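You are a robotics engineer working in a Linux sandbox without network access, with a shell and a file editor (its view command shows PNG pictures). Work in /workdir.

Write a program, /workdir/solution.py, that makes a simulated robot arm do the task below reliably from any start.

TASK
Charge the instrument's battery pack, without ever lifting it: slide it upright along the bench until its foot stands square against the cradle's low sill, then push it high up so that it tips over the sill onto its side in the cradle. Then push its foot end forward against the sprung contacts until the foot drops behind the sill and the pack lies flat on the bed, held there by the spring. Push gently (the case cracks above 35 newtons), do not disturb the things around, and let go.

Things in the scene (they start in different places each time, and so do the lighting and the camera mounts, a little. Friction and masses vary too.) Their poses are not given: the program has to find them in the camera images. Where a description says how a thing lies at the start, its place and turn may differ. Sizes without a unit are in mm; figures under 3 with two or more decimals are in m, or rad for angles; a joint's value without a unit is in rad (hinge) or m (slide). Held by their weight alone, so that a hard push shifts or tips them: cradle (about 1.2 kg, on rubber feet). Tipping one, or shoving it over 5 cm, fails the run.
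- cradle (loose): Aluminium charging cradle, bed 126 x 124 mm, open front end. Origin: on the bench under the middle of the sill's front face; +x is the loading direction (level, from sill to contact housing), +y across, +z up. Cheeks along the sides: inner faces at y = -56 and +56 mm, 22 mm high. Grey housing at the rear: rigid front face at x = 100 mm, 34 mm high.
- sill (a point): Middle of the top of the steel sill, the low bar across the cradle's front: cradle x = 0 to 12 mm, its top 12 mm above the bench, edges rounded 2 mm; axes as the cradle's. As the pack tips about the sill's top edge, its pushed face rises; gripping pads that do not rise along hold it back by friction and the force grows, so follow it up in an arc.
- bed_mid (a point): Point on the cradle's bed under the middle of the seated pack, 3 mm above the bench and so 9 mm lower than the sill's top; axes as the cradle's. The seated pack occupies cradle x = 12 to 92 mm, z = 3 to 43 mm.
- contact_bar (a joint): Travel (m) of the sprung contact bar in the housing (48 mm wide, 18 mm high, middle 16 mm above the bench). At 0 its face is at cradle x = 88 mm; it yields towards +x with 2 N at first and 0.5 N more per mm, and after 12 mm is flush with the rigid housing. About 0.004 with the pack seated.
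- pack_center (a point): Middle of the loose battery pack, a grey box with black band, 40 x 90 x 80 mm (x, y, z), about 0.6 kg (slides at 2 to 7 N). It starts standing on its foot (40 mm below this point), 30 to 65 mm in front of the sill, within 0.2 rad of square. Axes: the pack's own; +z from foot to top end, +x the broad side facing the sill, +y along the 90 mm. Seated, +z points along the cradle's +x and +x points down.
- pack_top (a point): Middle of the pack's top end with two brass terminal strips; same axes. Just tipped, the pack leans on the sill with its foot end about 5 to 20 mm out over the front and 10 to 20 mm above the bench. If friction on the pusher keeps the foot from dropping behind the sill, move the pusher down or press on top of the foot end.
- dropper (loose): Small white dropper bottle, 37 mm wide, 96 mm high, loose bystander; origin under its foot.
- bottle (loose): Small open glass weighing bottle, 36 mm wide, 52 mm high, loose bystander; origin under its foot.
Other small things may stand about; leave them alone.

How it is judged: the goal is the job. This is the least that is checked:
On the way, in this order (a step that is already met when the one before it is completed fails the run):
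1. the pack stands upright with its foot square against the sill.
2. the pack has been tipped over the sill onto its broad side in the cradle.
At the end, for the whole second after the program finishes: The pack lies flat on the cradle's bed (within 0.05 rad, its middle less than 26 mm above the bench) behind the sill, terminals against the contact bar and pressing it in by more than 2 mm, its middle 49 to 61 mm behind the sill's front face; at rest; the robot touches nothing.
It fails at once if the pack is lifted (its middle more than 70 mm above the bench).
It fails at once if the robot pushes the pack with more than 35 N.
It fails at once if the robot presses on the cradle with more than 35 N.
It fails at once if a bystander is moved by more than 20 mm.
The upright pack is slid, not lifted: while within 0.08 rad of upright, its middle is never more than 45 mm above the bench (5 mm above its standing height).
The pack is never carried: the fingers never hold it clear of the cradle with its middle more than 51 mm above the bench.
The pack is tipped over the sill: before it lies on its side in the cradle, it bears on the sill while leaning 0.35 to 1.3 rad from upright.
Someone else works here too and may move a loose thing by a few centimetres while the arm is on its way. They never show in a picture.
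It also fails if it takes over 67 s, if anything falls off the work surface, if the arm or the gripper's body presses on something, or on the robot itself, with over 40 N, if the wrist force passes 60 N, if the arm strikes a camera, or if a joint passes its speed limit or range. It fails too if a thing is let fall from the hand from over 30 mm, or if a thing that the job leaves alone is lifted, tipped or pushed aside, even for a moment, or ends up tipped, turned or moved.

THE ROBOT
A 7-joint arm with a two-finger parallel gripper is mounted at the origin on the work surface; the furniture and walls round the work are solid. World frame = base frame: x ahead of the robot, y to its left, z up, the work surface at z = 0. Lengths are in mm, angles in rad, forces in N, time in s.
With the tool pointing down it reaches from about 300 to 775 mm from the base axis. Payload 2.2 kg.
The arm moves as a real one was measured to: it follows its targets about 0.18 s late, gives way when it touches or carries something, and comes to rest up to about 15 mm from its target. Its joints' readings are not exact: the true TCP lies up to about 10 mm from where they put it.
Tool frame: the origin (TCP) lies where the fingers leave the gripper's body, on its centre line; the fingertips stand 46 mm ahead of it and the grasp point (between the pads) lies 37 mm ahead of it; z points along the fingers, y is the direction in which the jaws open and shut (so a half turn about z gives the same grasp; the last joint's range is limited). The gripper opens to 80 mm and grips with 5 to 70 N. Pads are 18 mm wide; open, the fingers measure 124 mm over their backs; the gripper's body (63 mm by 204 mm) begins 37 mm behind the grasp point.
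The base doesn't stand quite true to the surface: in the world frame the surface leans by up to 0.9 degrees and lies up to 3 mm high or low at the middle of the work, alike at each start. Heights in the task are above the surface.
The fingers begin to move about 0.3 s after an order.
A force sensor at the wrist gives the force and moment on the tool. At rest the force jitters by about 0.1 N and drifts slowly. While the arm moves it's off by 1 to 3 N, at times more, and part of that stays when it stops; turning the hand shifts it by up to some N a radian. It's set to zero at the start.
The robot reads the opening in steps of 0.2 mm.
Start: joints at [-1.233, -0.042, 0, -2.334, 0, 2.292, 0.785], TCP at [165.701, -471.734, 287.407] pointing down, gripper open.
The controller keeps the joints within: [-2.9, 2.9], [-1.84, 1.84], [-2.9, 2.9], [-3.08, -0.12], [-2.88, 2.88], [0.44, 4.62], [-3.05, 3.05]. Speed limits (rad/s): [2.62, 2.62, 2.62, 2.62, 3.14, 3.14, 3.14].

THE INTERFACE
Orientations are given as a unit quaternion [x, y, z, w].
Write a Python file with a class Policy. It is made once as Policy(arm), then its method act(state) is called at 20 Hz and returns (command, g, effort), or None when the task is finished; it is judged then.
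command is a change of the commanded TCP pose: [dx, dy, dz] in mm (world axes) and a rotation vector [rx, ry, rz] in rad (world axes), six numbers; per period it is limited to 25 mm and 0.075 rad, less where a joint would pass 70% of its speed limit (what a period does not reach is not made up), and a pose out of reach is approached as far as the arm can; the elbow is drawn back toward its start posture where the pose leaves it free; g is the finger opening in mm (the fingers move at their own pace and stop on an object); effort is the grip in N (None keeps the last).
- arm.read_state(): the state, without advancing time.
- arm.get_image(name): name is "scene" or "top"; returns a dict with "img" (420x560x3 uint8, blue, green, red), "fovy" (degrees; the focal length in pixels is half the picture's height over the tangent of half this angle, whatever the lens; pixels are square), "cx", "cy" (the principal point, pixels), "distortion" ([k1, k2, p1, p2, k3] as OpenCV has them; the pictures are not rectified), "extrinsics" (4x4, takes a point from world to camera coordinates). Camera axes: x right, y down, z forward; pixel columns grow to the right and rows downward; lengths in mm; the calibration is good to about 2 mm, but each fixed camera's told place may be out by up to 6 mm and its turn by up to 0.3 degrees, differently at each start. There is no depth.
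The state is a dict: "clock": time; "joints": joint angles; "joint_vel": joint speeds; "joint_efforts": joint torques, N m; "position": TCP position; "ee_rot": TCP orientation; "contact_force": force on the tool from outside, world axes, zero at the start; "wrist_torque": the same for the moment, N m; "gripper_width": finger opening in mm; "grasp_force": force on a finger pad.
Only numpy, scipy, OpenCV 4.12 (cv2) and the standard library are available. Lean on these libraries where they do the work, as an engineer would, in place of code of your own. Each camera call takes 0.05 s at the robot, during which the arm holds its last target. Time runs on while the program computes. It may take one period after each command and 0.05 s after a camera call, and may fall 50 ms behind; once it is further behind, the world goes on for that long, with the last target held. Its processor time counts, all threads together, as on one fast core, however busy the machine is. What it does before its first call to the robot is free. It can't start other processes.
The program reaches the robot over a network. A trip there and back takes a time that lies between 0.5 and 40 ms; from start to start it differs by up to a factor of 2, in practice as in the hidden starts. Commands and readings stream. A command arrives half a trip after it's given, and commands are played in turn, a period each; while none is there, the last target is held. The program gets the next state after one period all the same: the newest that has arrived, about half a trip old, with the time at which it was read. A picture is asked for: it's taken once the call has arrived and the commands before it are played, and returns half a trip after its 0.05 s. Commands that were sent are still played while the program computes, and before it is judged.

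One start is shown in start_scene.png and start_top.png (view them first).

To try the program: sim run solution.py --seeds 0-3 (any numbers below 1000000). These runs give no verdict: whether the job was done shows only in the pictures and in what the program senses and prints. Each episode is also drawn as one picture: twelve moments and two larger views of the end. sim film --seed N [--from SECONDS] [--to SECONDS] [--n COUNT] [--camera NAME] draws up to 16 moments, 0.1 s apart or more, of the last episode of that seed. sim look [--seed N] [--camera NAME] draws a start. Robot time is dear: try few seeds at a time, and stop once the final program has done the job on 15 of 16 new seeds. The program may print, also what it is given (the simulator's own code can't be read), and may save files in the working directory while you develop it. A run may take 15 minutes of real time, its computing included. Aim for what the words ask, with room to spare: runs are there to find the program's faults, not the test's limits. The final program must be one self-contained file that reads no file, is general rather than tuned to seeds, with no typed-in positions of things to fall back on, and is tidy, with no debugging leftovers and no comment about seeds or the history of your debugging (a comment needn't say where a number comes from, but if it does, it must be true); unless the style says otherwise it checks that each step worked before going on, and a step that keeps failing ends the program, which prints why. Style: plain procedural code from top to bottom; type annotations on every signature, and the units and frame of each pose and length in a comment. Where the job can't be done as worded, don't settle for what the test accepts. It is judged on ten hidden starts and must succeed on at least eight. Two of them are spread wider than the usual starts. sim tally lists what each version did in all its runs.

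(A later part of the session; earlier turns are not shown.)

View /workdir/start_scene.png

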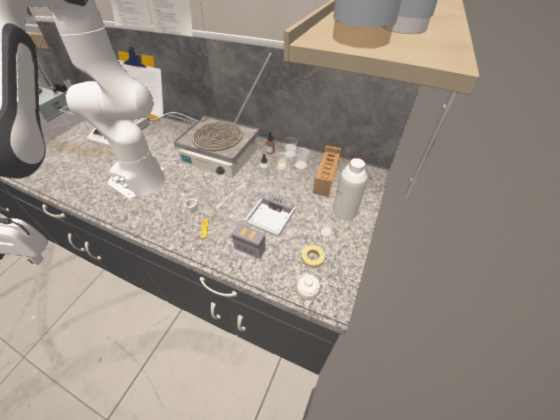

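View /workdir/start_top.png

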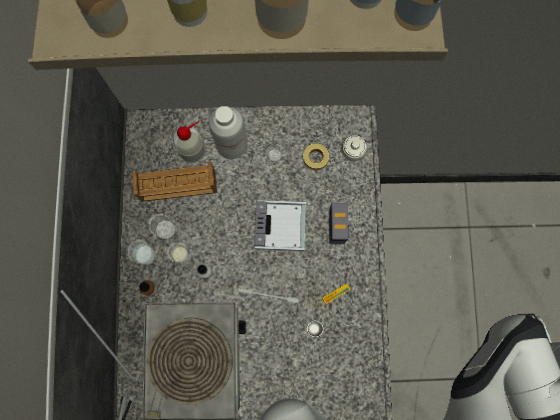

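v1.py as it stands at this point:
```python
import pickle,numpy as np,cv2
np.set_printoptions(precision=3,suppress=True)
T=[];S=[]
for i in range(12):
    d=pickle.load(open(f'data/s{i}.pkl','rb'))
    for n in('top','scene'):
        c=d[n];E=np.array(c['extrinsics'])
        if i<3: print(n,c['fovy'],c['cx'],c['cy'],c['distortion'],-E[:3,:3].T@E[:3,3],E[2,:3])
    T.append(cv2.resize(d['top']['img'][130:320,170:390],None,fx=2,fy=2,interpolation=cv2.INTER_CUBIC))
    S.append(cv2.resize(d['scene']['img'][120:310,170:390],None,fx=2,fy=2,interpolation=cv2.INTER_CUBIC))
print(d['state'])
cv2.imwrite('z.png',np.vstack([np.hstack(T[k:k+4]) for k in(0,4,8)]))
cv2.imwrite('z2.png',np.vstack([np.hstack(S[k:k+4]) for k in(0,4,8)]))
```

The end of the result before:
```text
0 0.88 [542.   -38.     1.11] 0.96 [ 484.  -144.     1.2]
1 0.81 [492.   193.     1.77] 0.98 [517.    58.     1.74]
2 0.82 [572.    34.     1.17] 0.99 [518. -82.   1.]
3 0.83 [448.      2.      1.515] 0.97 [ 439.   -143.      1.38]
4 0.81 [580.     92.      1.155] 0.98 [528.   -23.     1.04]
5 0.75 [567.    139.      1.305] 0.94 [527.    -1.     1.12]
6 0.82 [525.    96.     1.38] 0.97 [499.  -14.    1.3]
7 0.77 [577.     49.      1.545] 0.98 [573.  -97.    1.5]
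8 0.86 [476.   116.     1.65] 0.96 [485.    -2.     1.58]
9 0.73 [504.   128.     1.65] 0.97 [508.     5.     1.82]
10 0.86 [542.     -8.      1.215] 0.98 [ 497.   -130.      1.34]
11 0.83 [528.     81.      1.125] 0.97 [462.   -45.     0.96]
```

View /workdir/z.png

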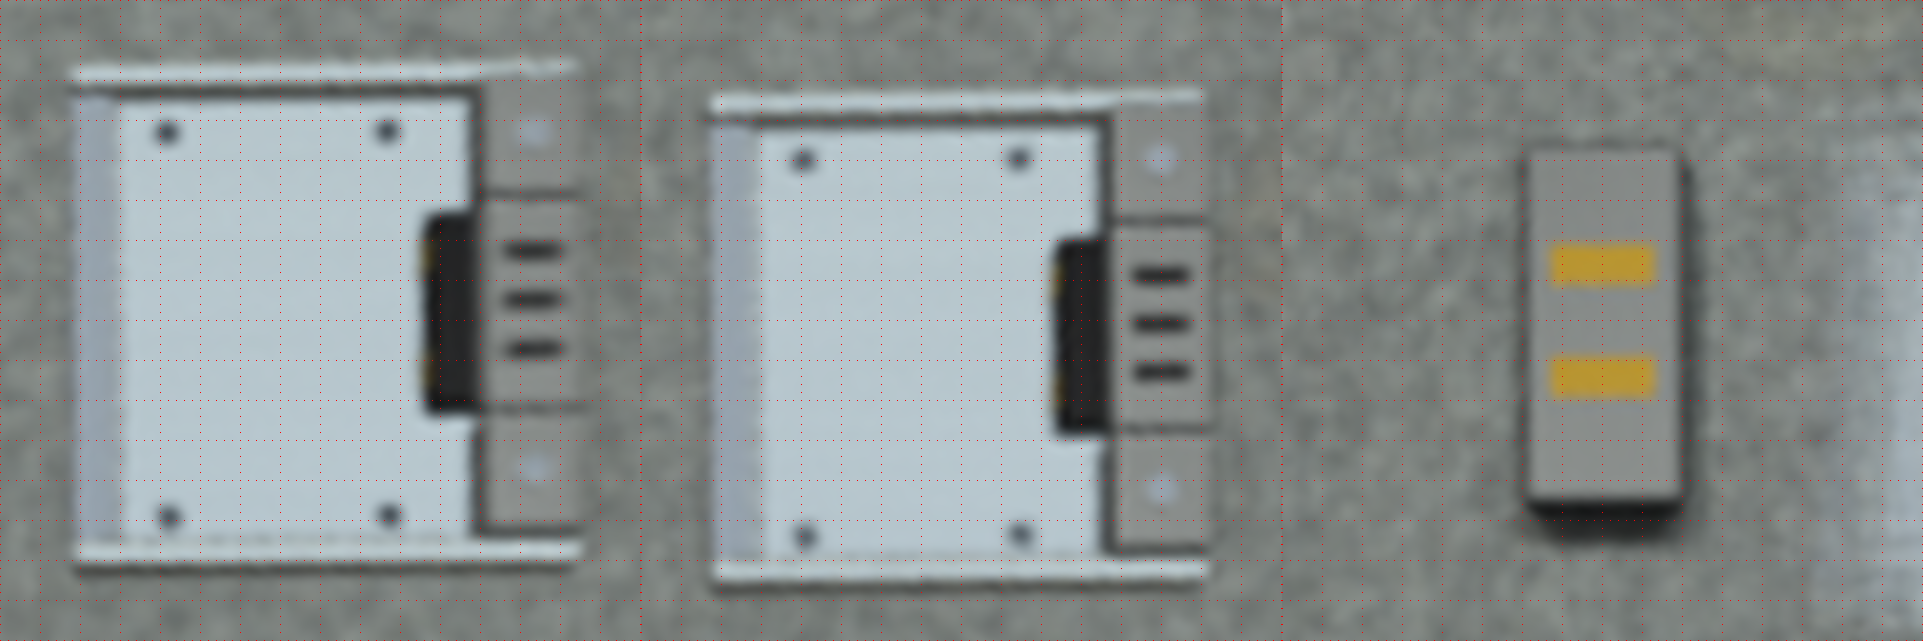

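```bash
cd /workdir; cat > p1_vision.py <<'E'
"""Load a battery pack into its cradle: slide it to the sill, tip it over, push it home.

Units throughout: mm, rad, N, s. A "pose" is a 4x4 matrix that takes points from a thing's own
frame to the world (robot base) frame. Cradle frame: origin on the bench under the middle of the
sill's front face, +x the loading direction, +z up. Pack frame: origin at its middle, +z from foot
to top end, +x the broad side that faces the sill. "Tip" is the point midway between the fingertips.
"""
from collections import deque
from dataclasses import dataclass, field
from typing import Any, Generator, Optional

import cv2
import numpy as np
from scipy.optimize import minimize
from scipy.spatial.transform import Rotation

cv2.setNumThreads(1)

# Shapes as boxes (x0, x1, y0, y1, z0, z1) in mm, each in its thing's own frame.
CRADLE_BOXES = np.array([
    (0, 126, -56, 56, 0, 3), (0, 12, -56, 56, 0, 12),            # bed, sill
    (0, 126, 56, 62, 0, 22), (0, 126, -62, -56, 0, 22),          # cheeks
    (100, 126, -56, 56, 0, 34), (88, 100, -24, 24, 7, 25),       # housing, contact bar
    (106, 120, -14, -10, 34, 34), (106, 120, -2, 2, 34, 34), (106, 120, 10, 14, 34, 34),  # vents
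], float)
PACK_BOXES = np.array([
    (-20, 20, -45, 45, -40, 40),                                 # case
    (-13, 13, 9, 19, 40, 40), (-13, 13, -19, -9, 40, 40),        # brass strips
], float)
NO_BOXES = np.empty((0, 6))

# Looks from above as rectangles (x0, x1, y0, y1 in mm about the pattern's middle, value).
BED_PATTERN = [(-63, 37, -62, 62, 1.0), (25, 37, -24, 24, -1.5)]   # bright bed, black bar
STRIP_PATTERN = [(-13, 13, 9, 19, 1.0), (-13, 13, -19, -9, 1.0)]   # brass strips
BED_PATTERN_X = 63.0    # mm, cradle frame: middle of BED_PATTERN


class StepFailed(Exception):
    """A step of the job could not be done; the message says why."""


# ---------------------------------------------------------------- geometry

def make_pose(x: float, y: float, z: float, yaw: float = 0.0, pitch: float = 0.0) -> np.ndarray:
    """4x4 transform from a place (mm, parent frame), a turn about z and a lean towards +x (rad)."""
    pose = np.eye(4)
    pose[:3, :3] = Rotation.from_euler("ZY", [yaw, pitch]).as_matrix()
    pose[:3, 3] = x, y, z
    return pose


def to_world(pose: np.ndarray, points: Any) -> np.ndarray:
    """Points (mm) from the frame of `pose` to its parent frame."""
    return np.asarray(points, float) @ pose[:3, :3].T + pose[:3, 3]


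def to_local(pose: np.ndarray, points: Any) -> np.ndarray:
    """Points (mm) from the parent frame to the frame of `pose`."""
    return (np.asarray(points, float) - pose[:3, 3]) @ pose[:3, :3]


def yaw_of(pose: np.ndarray) -> float:
    """Turn about the parent's z (rad), read from the y axis, which stays level when the pack tips."""
    return float(np.arctan2(-pose[0, 1], pose[1, 1]))


def placement(cradle: np.ndarray, pack: np.ndarray) -> tuple[float, float, float]:
    """The pack's middle x, y (mm) and its turn (rad) in the cradle frame, from both world poses."""
    relative = np.linalg.inv(cradle) @ pack
    return float(relative[0, 3]), float(relative[1, 3]), yaw_of(relative)


# ---------------------------------------------------------------- vision

def calibration(view: dict) -> tuple[np.ndarray, np.ndarray, np.ndarray]:
    """Camera matrix (px), distortion and the world-to-camera transform (mm) of a picture."""
    focal = view["img"].shape[0] / 2 / np.tan(np.radians(view["fovy"]) / 2)
    matrix = np.array([[focal, 0, view["cx"]], [0, focal, view["cy"]], [0, 0, 1]])
    return matrix, np.asarray(view["distortion"], float), np.asarray(view["extrinsics"], float)


def project(view: dict, points: np.ndarray) -> np.ndarray:
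    """Pixels (column, row) of world points (mm)."""
    matrix, distortion, extrinsics = calibration(view)
    seen = to_world(extrinsics, points)  # mm, camera frame
    return cv2.projectPoints(seen, np.zeros(3), np.zeros(3), matrix, distortion)[0][:, 0]


def plan_view(view: dict, frame: np.ndarray, half: float, cell: float) -> np.ndarray:
    """The picture redrawn on the xy plane of the world pose `frame`: +-half mm, cell mm a pixel."""
    matrix, distortion, extrinsics = calibration(view)
    pixel_to_plane = np.array([[cell, 0, -half], [0, cell, -half], [0, 0, 0], [0, 0, 1]])
    homography = (extrinsics @ frame @ pixel_to_plane)[:3]
    size = int(2 * half / cell) + 1
    maps = cv2.initUndistortRectifyMap(matrix, distortion, np.linalg.inv(homography), np.eye(3),
                                       (size, size), cv2.CV_32FC1)
    return cv2.remap(view["img"], *maps, cv2.INTER_LINEAR).astype(np.float32)


def match_pattern(plan: np.ndarray, cell: float, pattern: list, half: float,
                  yaws: np.ndarray) -> tuple[np.ndarray, float]:
    """Best pose (mm, frame of the plan view) and correlation of a pattern drawn over +-half mm."""
    fine = 3  # the pattern is drawn this much finer than the plan, then averaged down
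    size = 2 * int(half / cell) + 1
    ticks = (np.arange(size * fine, dtype=np.float32) - (size * fine - 1) / 2) * cell / fine
    x, y = np.meshgrid(ticks, ticks)  # mm, pattern frame
    drawing = np.zeros_like(x)
    for x0, x1, y0, y1, value in pattern:
        drawing[(x > x0) & (x < x1) & (y > y0) & (y < y1)] = value
    best_pose, best_score = np.eye(4), -1.0
    for yaw in yaws:
        turn = cv2.getRotationMatrix2D(((size * fine - 1) / 2,) * 2, -np.degrees(yaw), 1)
        turned = cv2.warpAffine(drawing, turn, drawing.shape)
        template = cv2.resize(turned, (size, size), interpolation=cv2.INTER_AREA)
        _, score, _, corner = cv2.minMaxLoc(cv2.matchTemplate(plan, template, cv2.TM_CCOEFF_NORMED))
        if score > best_score:
            middle = (np.array(corner) + (size - len(plan)) / 2) * cell  # mm, plan frame
            best_pose, best_score = make_pose(*middle, 0, yaw), score
    return best_pose, best_score


def edge_pieces(boxes: np.ndarray) -> np.ndarray:
    """The boxes' edges cut into short pieces of four points: (pieces, 4, 3), mm, the boxes' frame."""
    pieces = []
    for box in boxes.reshape(-1, 3, 2):
        for axis in range(3):
            low, high = box[axis] + (1.5, -1.5)  # mm; the corners are left out
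            if high - low < 6:
                continue
            spans = [np.unique(bounds) for bounds in box]
            spans[axis] = np.linspace(low, high, 4 * int(np.ceil((high - low) / 14)))
            grid = np.stack(np.meshgrid(*spans, indexing="ij"), -1)
            pieces.append(np.moveaxis(grid, axis, 2).reshape(-1, 4, 3))
    return np.concatenate(pieces)


def hidden(points: np.ndarray, eye: np.ndarray, boxes: np.ndarray, pose: np.ndarray) -> np.ndarray:
    """Which points (mm, world) the boxes at the world pose hide from a camera at `eye` (mm, world)."""
    start = to_local(pose, points)[..., None, :]
    ray = to_local(pose, eye) - start
    solid = boxes[boxes[:, 5] > boxes[:, 4]]
    near = (solid[:, 0::2] + 0.05 - start) / ray  # shrunk so that a box's own edges stay in sight
    far = (solid[:, 1::2] - 0.05 - start) / ray
    enter, leave = np.minimum(near, far).max(-1), np.maximum(near, far).min(-1)
    return (leave > np.maximum(enter, 0)).any(-1)


def edge_contrast(shifts: np.ndarray, image: np.ndarray, pixels: np.ndarray, flow: np.ndarray,
                  across: np.ndarray) -> np.ndarray:
    """Mean root colour step across the edge pieces, for each shift (rows of x, y, turn)."""
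    moved = (pixels + np.tensordot(np.atleast_2d(shifts), flow, 1)).astype(np.float32)
    left, right = (cv2.remap(image, (moved + side).reshape(len(moved), -1, 2), None, cv2.INTER_LINEAR)
                   for side in (across, -across))
    steps = cv2.resize(left - right, (len(pixels), len(moved)), interpolation=cv2.INTER_AREA)
    return (np.einsum("ijk,ijk->ij", steps, steps) ** 0.25).mean(1)


def edge_cost(shift: np.ndarray, *edges: np.ndarray) -> float:
    """edge_contrast of one shift, negated for the minimiser."""
    return -float(edge_contrast(shift, *edges)[0])


def fit_edges(view: dict, boxes: np.ndarray, guess: np.ndarray, other_boxes: np.ndarray,
              other_pose: np.ndarray, reach: tuple[float, float, float]) -> tuple[np.ndarray, float]:
    """Slide and turn a thing on the bench until its visible edges lie on the picture's.

    Poses are in the world; `reach` is how far to search along and across the guess's heading (mm)
    and in turn (rad). Returns the pose and its edge contrast as a multiple of that of wrong poses.
    """
    lever = 50.0  # mm: turns are searched as arcs at this radius
    level = make_pose(*guess[:3, 3], yaw_of(guess))  # world pose of the search frame
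    eye = to_local(calibration(view)[2], np.zeros(3))  # mm, world
    points = to_world(guess, edge_pieces(boxes))  # mm, world
    covered = hidden(points, eye, boxes, guess) | hidden(points, eye, other_boxes, other_pose)
    points = to_local(level, points[~covered.any(1)].reshape(-1, 3))  # mm, search frame
    nudges = np.eye(4), make_pose(1, 0, 0), make_pose(0, 1, 0), make_pose(0, 0, 0, 1 / lever)
    pixels, *nudged = (project(view, to_world(level @ nudge, points)).reshape(-1, 4, 2)
                       for nudge in nudges)
    along = pixels[:, 3:] - pixels[:, :1]
    across = 0.7 * along[..., ::-1] * (1, -1) / np.linalg.norm(along, axis=-1, keepdims=True)  # px
    edges = view["img"].astype(np.float32), pixels, np.array(nudged) - pixels, across.astype(np.float32)
    ticks = [2.0 * np.arange(-round(span / 2), round(span / 2) + 1)
             for span in (reach[0], reach[1], reach[2] * lever)]
    grid = np.stack(np.meshgrid(*ticks), -1).reshape(-1, 3)  # mm, search frame
    start = grid[np.argmax(edge_contrast(grid, *edges))]
    best = minimize(edge_cost, start, edges, "Nelder-Mead", options={
        "initial_simplex": np.vstack([start, start + np.eye(3)]), "xatol": 0.1, "fatol": 0.01})
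    wrong = best.x + [(x, y, 0) for x in (-9, -6, 6, 9) for y in (-12, -9, 9, 12)]  # mm
    move = make_pose(best.x[0], best.x[1], 0, best.x[2] / lever)
    pose = level @ move @ np.linalg.inv(level) @ guess
    return pose, float(-best.fun / edge_contrast(wrong, *edges).mean())


def find_cradle(view: dict, around: np.ndarray, half: float, turn: float) -> Optional[np.ndarray]:
    """Rough world pose of the empty cradle within +-half mm and +-turn rad of a world pose."""
    frame = around @ make_pose(0, 0, 15)  # world pose of a plane at about the cradle's mid height
    plan = plan_view(view, frame, half, 4).mean(2)
    found, score = match_pattern(plan, 4, BED_PATTERN, 80, np.arange(-turn, turn, 0.08))
    return around @ found @ make_pose(-BED_PATTERN_X, 0, 0) if score > 0.5 else None


def find_upright_pack(view: dict, cradle: np.ndarray) -> Optional[np.ndarray]:
    """Rough world pose of the pack standing before the cradle (world pose), from its brass strips."""
    frame = cradle @ make_pose(-60, 0, 80)  # world pose of the plane of the pack's top end
    plan = plan_view(view, frame, 126, 1.5)
    brass = (plan[..., 2] - plan[..., 0]) / (plan.sum(2) + 30)
    found, score = match_pattern(brass, 1.5, STRIP_PATTERN, 33, np.arange(-0.8, 0.81, 0.08))
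    return frame @ found @ make_pose(0, 0, -40) if score > 0.8 else None

E
cat > v3.py <<'E'
import pickle,time,sys
from p1_vision import *
np.set_printoptions(precision=3,suppress=True,linewidth=200)
def draw(v,items,S=5,R=48):
    c=project(v,np.array([(items[0][1]@[30,0,20,1])[:3]]))[0].astype(int)
    im=cv2.resize(v['img'][c[1]-R:c[1]+R,c[0]-R:c[0]+R],None,fx=S,fy=S,interpolation=cv2.INTER_CUBIC)
    eye=to_local(calibration(v)[2],np.zeros(3))
    for b,p in items:
        P=to_world(p,edge_pieces(b));h=np.zeros(P.shape[:2],bool)
        for b2,p2 in items:h|=hidden(P,eye,b2,p2)
        for u in project(v,P[~h.any(1)].reshape(-1,3)):cv2.circle(im,tuple(((u-c+R+.5)*S).astype(int)),1,(0,0,255),-1)
    return im
if __name__=='__main__':
  O=[]
  for i in range(12):
    d=pickle.load(open(f'data/s{i}.pkl','rb'));t=time.process_time()
    c=find_cradle(d['top'],make_pose(540,0,0),360,np.pi);t1=time.process_time();p=find_upright_pack(d['top'],c);t2=time.process_time()
    c,a=fit_edges(d['top'],CRADLE_BOXES,c,PACK_BOXES,p,(6,6,.08));p,b=fit_edges(d['top'],PACK_BOXES,p,CRADLE_BOXES,c,(4,4,.12));t3=time.process_time()
    p2,b2=fit_edges(d['scene'],PACK_BOXES,p,CRADLE_BOXES,c,(24,24,0));c2=c.copy();c2[:3,3]+=p2[:3,3]-p[:3,3]
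    c2,a2=fit_edges(d['scene'],CRADLE_BOXES,c2,PACK_BOXES,p2,(6,6,0));t4=time.process_time()
    print(i,np.array(placement(c,p)),np.array(placement(c2,p2)),(c2-c)[:2,3],round(yaw_of(c2)-yaw_of(c),3),np.round([a,b,a2,b2],2),np.diff([t,t1,t2,t3,t4]).round(2))
    if i in(0,1,6,9):O.append(np.vstack([draw(d['top'],[(CRADLE_BOXES,c),(PACK_BOXES,p)]),draw(d['scene'],[(CRADLE_BOXES,c2),(PACK_BOXES,p2)])]))
  cv2.imwrite('z.png',np.hstack(O))
E
python3 v3.py
```

View /workdir/z.png

```text
0 [-57.151   3.718   0.073] [-60.999   4.533   0.046] [-5.788  6.806] 0.002 [2.45 2.06 1.46 1.84] [0.09 0.02 0.04 0.04]
1 [-74.048  -0.659  -0.029] [-73.724  -1.439  -0.011] [  7.688 -11.55 ] -0.005 [2.2  2.09 1.64 1.96] [0.09 0.02 0.03 0.03]
2 [-66.675   1.896  -0.177] [-63.274   3.673  -0.225] [-6.683 -0.559] 0.012 [2.08 2.15 1.4  1.8 ] [0.07 0.02 0.03 0.03]
3 [-82.38    2.259  -0.191] [-79.872   3.721  -0.189] [2.403 0.121] -0.003 [2.4  1.77 1.49 1.82] [0.05 0.01 0.02 0.02]
4 [-65.562  -1.934  -0.124] [-63.355   1.77   -0.16 ] [ 0.96  -5.895] 0.018 [2.07 1.82 1.36 1.75] [0.06 0.01 0.03 0.02]
5 [-84.734  -1.576  -0.165] [-82.488   1.563  -0.224] [-0.47  -3.642] 0.017 [2.1  2.01 1.45 1.74] [0.06 0.02 0.03 0.03]
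6 [-49.881   0.963  -0.044] [-50.731   2.132  -0.088] [1.543 3.212] -0.003 [2.24 2.12 1.44 1.8 ] [0.07 0.02 0.02 0.02]
7 [-84.059  -4.267  -0.046] [-82.737  -2.334  -0.004] [1.051 0.86 ] -0.002 [2.26 1.9  1.59 1.8 ] [0.1  0.02 0.02 0.02]
8 [-55.261  -0.518  -0.104] [-53.281   1.916  -0.065] [ 7.494 -2.506] 0.006 [2.36 2.03 1.59 1.93] [0.07 0.02 0.03 0.02]
9 [-61.094   3.454   0.135] [-60.754   1.179   0.189] [-10.792   0.271] 0.001 [2.21 1.92 1.52 2.18] [0.07 0.02 0.03 0.03]
10 [-67.541  -3.725   0.121] [-66.858  -2.404   0.108] [1.335 1.909] 0.009 [2.23 1.86 1.4  1.85] [0.07 0.02 0.03 0.03]
11 [-82.48    3.456  -0.145] [-78.339   4.405  -0.185] [ 2.76  -5.015] -0.0 [2.22 2.08 1.27 1.86] [0.07 0.02 0.03 0.03]
```

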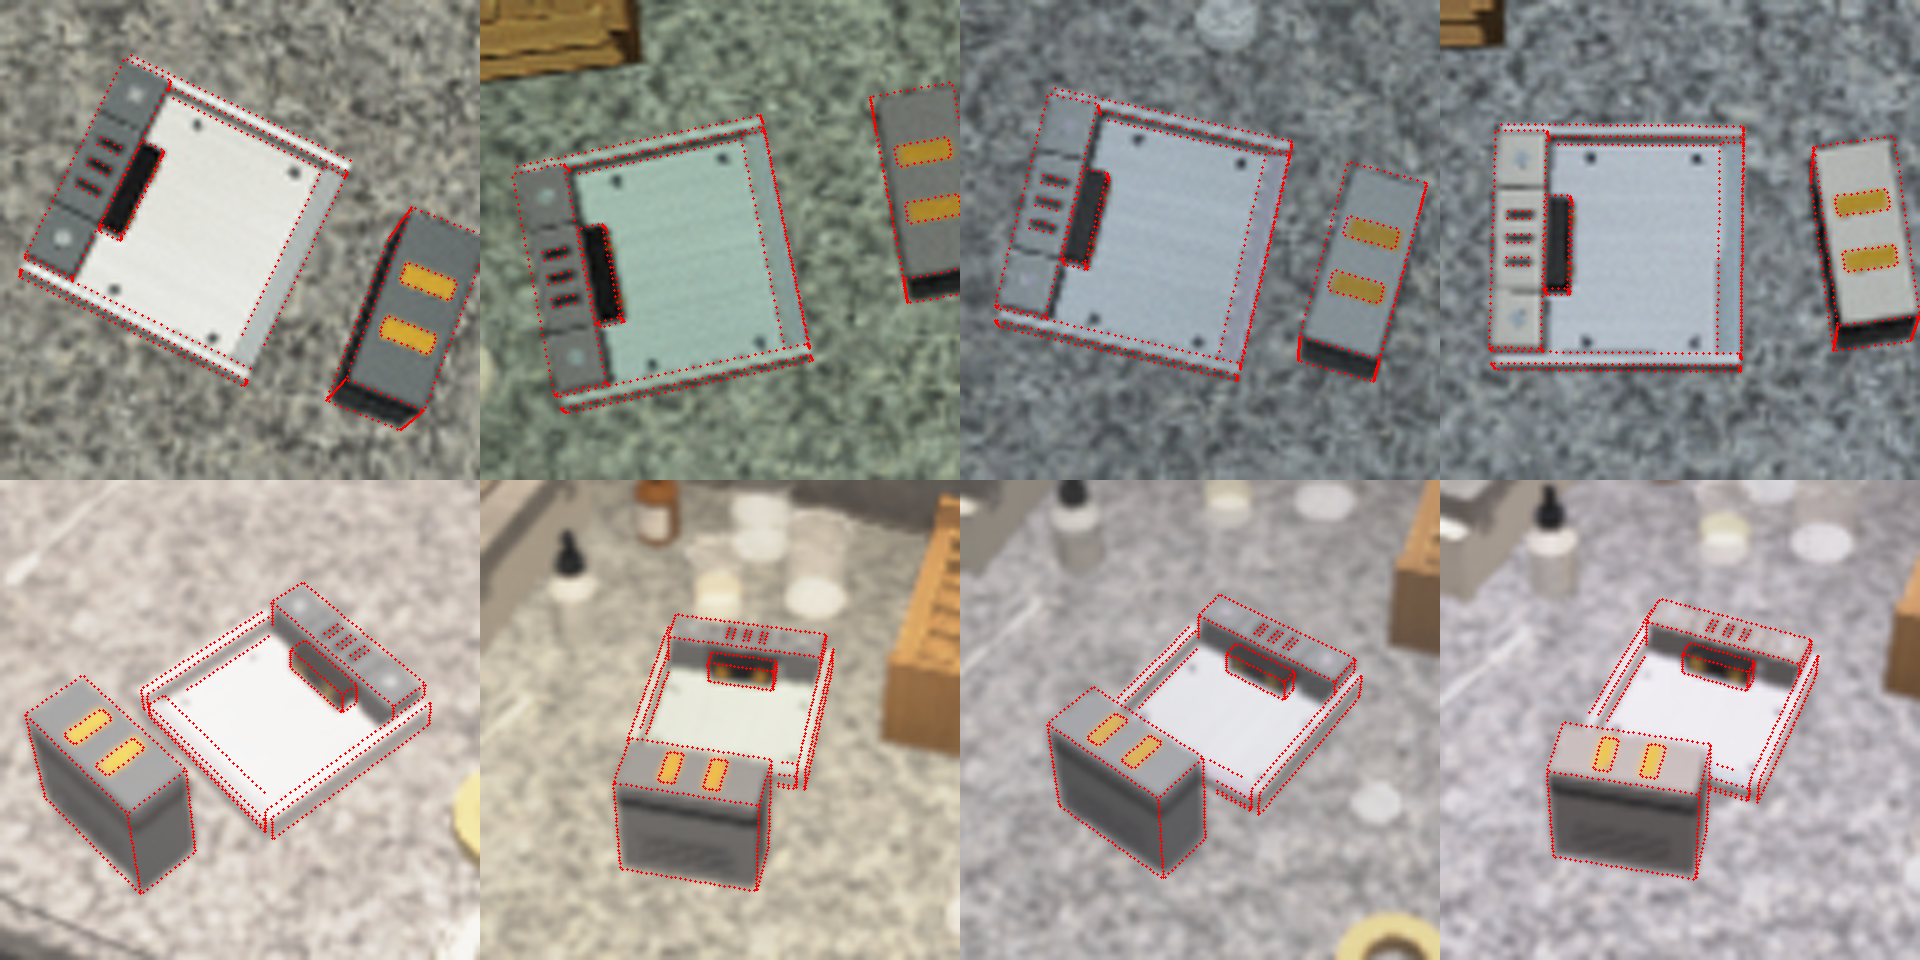

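```bash
cd /workdir; cat > v4.py <<'E'
from v3 import *
S=PACK_BOXES[1:]
V={'full':PACK_BOXES,'strips':S,'top19':np.vstack([[(-19,19,-44,44,40,40)],S]),'top18.5':np.vstack([[(-18.5,18.5,-43.5,43.5,40,40)],S]),'top19.5':np.vstack([[(-19.5,19.5,-44.5,44.5,40,40)],S]),'in':np.vstack([[(-19,19,-44,44,-39,39)],S])}
R={k:[] for k in V};Q={k:[] for k in V}
for i in range(12):
    d=pickle.load(open(f'data/s{i}.pkl','rb'))
    c=find_cradle(d['top'],make_pose(540,0,0),360,np.pi);p=find_upright_pack(d['top'],c)
    c,a=fit_edges(d['top'],CRADLE_BOXES,c,PACK_BOXES,p,(6,6,.08))
    p2,b2=fit_edges(d['scene'],PACK_BOXES,p,CRADLE_BOXES,c,(24,24,0));c2=c.copy();c2[:3,3]+=p2[:3,3]-p[:3,3]
    c2,a2=fit_edges(d['scene'],CRADLE_BOXES,c2,PACK_BOXES,p2,(6,6,0))
    for k,B in V.items():
        q,b=fit_edges(d['top'],B,p,CRADLE_BOXES,c,(0,0,.08));R[k].append(placement(c,q))
        q,b=fit_edges(d['scene'],B,p2,CRADLE_BOXES,c2,(2,2,.08));Q[k].append(placement(c2,q))
for k in V:
  for j in('full','in','top19'):
    e=np.array(R[k])-Q[j];print(k,j,e.mean(0),e.std(0))
print(np.array([np.array(R[k])[:,2] for k in V]));print(np.array([np.array(Q[k])[:,2] for k in V]))
print(np.array(R['top19']))
E
python3 v4.py
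```

```text
full full [-1.07  -1.324  0.011] [1.999 1.525 0.05 ]
full in [-0.583 -0.981 -0.001] [1.822 1.305 0.042]
full top19 [ 0.405 -1.021 -0.006] [1.774 1.303 0.034]
strips full [-1.14  -0.844  0.019] [1.726 1.431 0.028]
strips in [-0.653 -0.501  0.006] [1.568 1.211 0.017]
strips top19 [ 0.335 -0.54   0.001] [1.499 1.192 0.02 ]
top19 full [-0.863 -0.639  0.019] [1.476 1.445 0.031]
top19 in [-0.377 -0.296  0.006] [1.34  1.253 0.027]
top19 top19 [ 0.612 -0.336  0.001] [1.284 1.167 0.029]
top18.5 full [-0.945 -0.496  0.011] [1.752 1.466 0.031]
top18.5 in [-0.458 -0.153 -0.001] [1.63  1.254 0.018]
top18.5 top19 [ 0.53  -0.192 -0.007] [1.529 1.223 0.018]
top19.5 full [-1.102 -0.938  0.   ] [1.532 1.427 0.042]
top19.5 in [-0.615 -0.594 -0.012] [1.398 1.205 0.031]
top19.5 top19 [ 0.373 -0.634 -0.017] [1.29  1.116 0.029]
in full [-1.117 -0.711  0.018] [2.104 1.44  0.046]
in in [-0.63  -0.368  0.006] [1.951 1.206 0.036]
in top19 [ 0.358 -0.408  0.   ] [1.853 1.142 0.023]
[[ 0.073 -0.029 -0.177 -0.191 -0.068 -0.165 -0.045 -0.044 -0.104  0.135  0.121 -0.145]
 [ 0.079 -0.033 -0.169 -0.159 -0.129 -0.176 -0.072 -0.011 -0.055  0.175  0.144 -0.145]
 [ 0.084  0.028 -0.169 -0.161 -0.126 -0.178 -0.072 -0.021 -0.058  0.163  0.113 -0.151]
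 [ 0.064 -0.059 -0.188 -0.157 -0.13  -0.178 -0.076 -0.012 -0.059  0.162  0.14  -0.15 ]
 [ 0.081 -0.098 -0.217 -0.156 -0.113 -0.164 -0.12  -0.019 -0.08   0.166  0.132 -0.183]
 [ 0.08  -0.057 -0.183 -0.166 -0.086 -0.174 -0.056 -0.03  -0.09   0.156  0.147 -0.101]]
[[ 0.042 -0.011 -0.227 -0.188 -0.166 -0.23  -0.089 -0.005 -0.04   0.204  0.12  -0.184]
 [ 0.091 -0.013 -0.185 -0.132 -0.135 -0.169 -0.043 -0.012 -0.052  0.187  0.144 -0.138]
 [ 0.058 -0.028 -0.21  -0.141 -0.102 -0.197 -0.083 -0.018 -0.05   0.171  0.155 -0.116]
 [ 0.059 -0.031 -0.193 -0.145 -0.101 -0.202 -0.081 -0.005 -0.055  0.179  0.144 -0.115]
 [ 0.058 -0.023 -0.209 -0.144 -0.108 -0.202 -0.087 -0.007 -0.051  0.169  0.129 -0.124]
 [ 0.063 -0.029 -0.205 -0.171 -0.151 -0.196 -0.078  0.018 -0.047  0.192  0.134 -0.157]]
[[-57.679   3.948   0.084]
 [-74.733   0.247   0.028]
 [-64.482   1.497  -0.169]
 [-81.672   3.497  -0.161]
 [-65.279  -0.425  -0.126]
 [-85.108  -0.604  -0.178]
 [-51.189   2.116  -0.072]
 [-83.489  -3.114  -0.021]
 [-54.555   0.249  -0.058]
 [-60.486   3.893   0.163]
 [-67.945  -3.799   0.113]
 [-80.348   3.385  -0.151]]
```

```bash
cd /workdir; cat p1_vision.py > exp1.py; cat >> exp1.py <<'E'
import pickle
class Policy:
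    def __init__(s,arm):
        s.arm=arm;s.gen=None;s.log=[];s.pics=[];s.g=0;s.trim=np.zeros(6);s.k=0.1
    def meas(s):
        R=Rotation.from_quat(s.st['ee_rot']);return s.st['position']+R.apply([0,0,46]),R
    def tick(s,p,yaw):
        s.p=np.array(p,float);s.yaw=yaw;R=Rotation.from_euler('ZX',[yaw-np.pi/2,np.pi]);s.h.append((s.p,R))
        m,M=s.meas();e=np.r_[s.h[0][0]-m,(s.h[0][1]*M.inv()).as_rotvec()]
        s.trim+=s.k*e;s.trim[:3]=s.trim[:3].clip(-30,30)
        Rc=Rotation.from_rotvec(s.trim[3:])*R;pc=s.p+s.trim[:3]-Rc.apply([0,0,46])
        c=np.r_[pc-s.pc,(Rc*s.Rc.inv()).as_rotvec()];s.pc,s.Rc=pc,Rc
        s.log.append(np.r_[s.st['clock'],s.p,m,s.st['contact_force'],s.trim,e[3:],s.st['gripper_width'],s.st['wrist_torque']])
        yield c,s.g,14
    def wait(s,T):
        for i in range(int(T*20)):yield from s.tick(s.p,s.yaw)
    def move(s,p,yaw,T):
        p0,y0=s.p,s.yaw;n=int(T*20)
        for i in range(1,n+1):
            u=i/n;u=u*u*(3-2*u);yield from s.tick(p0+(p-p0)*u,y0+(yaw-y0)*u)
    def guard(s,d,v,L,F):
        f0=s.st['contact_force'].copy()
        for i in range(int(L/v*20)):
            if -(s.st['contact_force']-f0)@d>F:print('contact',s.st['clock'],s.meas()[0]);return
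            yield from s.tick(s.p+np.array(d)*v/20,s.yaw)
    def snap(s): s.pics.append({n:s.arm.get_image(n) for n in('top','scene')})
    def run(s):
        s.p,s.Rc=s.meas();s.pc=s.st['position'].copy();x=s.Rc.apply([1,0,0]);s.yaw=np.arctan2(x[1],x[0])+np.pi/2;s.h=deque(maxlen=6)
        v=s.arm.get_image('top');c=find_cradle(v,make_pose(540,0,0),360,np.pi);p=find_upright_pack(v,c);print(c[:3,3],p[:3,3])
        s.k=0
        yield from s.move(p[:3,3]+(-30,-160,80),yaw_of(p),2);yield from s.wait(1);s.k=.12;yield from s.wait(1.5)
        s.snap();v=s.pics[-1]['top'];c=find_cradle(v,c,240,.6);p=find_upright_pack(v,c)
        c,_=fit_edges(v,CRADLE_BOXES,c,PACK_BOXES,p,(6,6,.08));p,_=fit_edges(v,PACK_BOXES[1:],p,CRADLE_BOXES,c,(0,0,.08));print(c[:3,3],p[:3,3]);s.c=c
        yield from s.move(p[:3,3]+(0,0,62),yaw_of(p),1.3);yield from s.wait(1);s.snap()
        yield from s.guard([0,0,-1],12,45,4);top=s.meas()[0][2]
        yield from s.move(np.r_[p[:2,3],top+12],s.yaw,.5);s.g=80
        yield from s.move(p[:3,3]+(-30,-160,80),yaw_of(p),1.2);yield from s.wait(.2)
        s.snap();v=s.pics[-1]['top'];c=find_cradle(v,c,240,.6);p=find_upright_pack(v,c)
        c,_=fit_edges(v,CRADLE_BOXES,c,PACK_BOXES,p,(6,6,.08));p,_=fit_edges(v,PACK_BOXES[1:],p,CRADLE_BOXES,c,(0,0,.08));print(c[:3,3],p[:3,3],placement(c,p));s.c=c
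        yield from s.move(np.r_[p[:2,3],top+20],yaw_of(p),1.3);yield from s.wait(1)
        yield from s.guard([0,0,-1],30,54,5);yield from s.wait(.5);s.snap()
        s.g=0;yield from s.wait(2.5);s.snap()
        s.g=80;yield from s.wait(1.5)
    def act(s,st):
        s.st=st
        if s.gen is None:s.gen=s.run()
        r=next(s.gen,None)
        if r is None:pickle.dump((np.array(s.log),s.pics,s.c),open('/workdir/data/exp.pkl','wb'))
        return r
E
cat > plot.py <<'E'
import numpy as np,cv2
def plot(t,rows,fn='z.png',W=1800,H=210,marks=()):
    O=[]
    for name,Y in rows:
        im=np.full((H,W,3),255,np.uint8);Y=np.asarray(Y).reshape(len(t),-1);lo,hi=Y.min(),Y.max()+1e-9
        X=lambda a:(60+(a-t[0])/(t[-1]-t[0])*(W-70));V=lambda y:H-18-(y-lo)/(hi-lo)*(H-36)
        for k in np.arange(np.ceil(t[0]),t[-1]):cv2.line(im,(int(X(k)),0),(int(X(k)),H),(225,225,225));cv2.putText(im,'%d'%k,(int(X(k)),H-3),0,.4,(0,0,0))
        st=10**np.floor(np.log10((hi-lo)/2));st*=1 if (hi-lo)/st<8 else 2 if (hi-lo)/st<16 else 5
        for y in np.arange(np.ceil(lo/st)*st,hi,st):cv2.line(im,(55,int(V(y))),(W,int(V(y))),(225,225,225));cv2.putText(im,'%.3g'%round(y,6),(2,int(V(y))+4),0,.4,(0,0,0))
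        for j in range(Y.shape[1]):cv2.polylines(im,[np.c_[X(t),V(Y[:,j])].astype(np.int32)],False,[(0,0,220),(0,160,0),(220,0,0)][j%3],1,cv2.LINE_AA)
        cv2.putText(im,name,(70,14),0,.5,(0,0,0));O.append(im)
    cv2.imwrite(fn,np.vstack(O))
E
sim run exp1.py --seeds 0; python3 -c "
import pickle;from plot import *
L,P,c=pickle.load(open('data/exp.pkl','rb'));R=c[:3,:3]
e=np.roll(L[:,1:4],5,0)-L[:,4:7];e[:5]=0
plot(L[:,0],[('tip',((L[:,4:7]-c[:3,3])@R).clip(-120,140)),('err',e@R),('trim',L[:,10:13]@R),('F',L[:,7:10]@R),('roterr',L[:,16:19]@R),('w',L[:,19]),('T',L[:,20:23]@R)],H=180)
cv2.imwrite('z2.png',np.vstack([np.hstack([cv2.resize(p[n]['img'][130:350,a:a+240],None,fx=1.6,fy=1.6) for p in P]) for n,a in(('top',240),('scene',110))]))
"
```

View /workdir/z.png

View /workdir/z2.png

```text
seed 0: ran (21.19 s)
  peaks (forces smoothed over 0.04 s; joint_speed as a share of its limit): {'wrist_N': 6.59, 'joint_speed': 0.15}
  printed:
    [511.3340594  -92.10047994   0.        ] [ 483.37996027 -143.51126035   40.        ]
    [512.65574182 -94.13811116   0.        ] [ 483.69924463 -143.40677535   40.        ]
    contact 9.0083 [ 484.07568582 -143.60223101   81.69632722]
    [512.65919888 -94.26309551   0.        ] [ 483.70794135 -143.46061248   40.        ] (-56.922483589305855, 4.289737745622233, 0.08162161741295793)
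seed 0 drawn, picture: /workdir/pics/film_13_0.png
1 run
```

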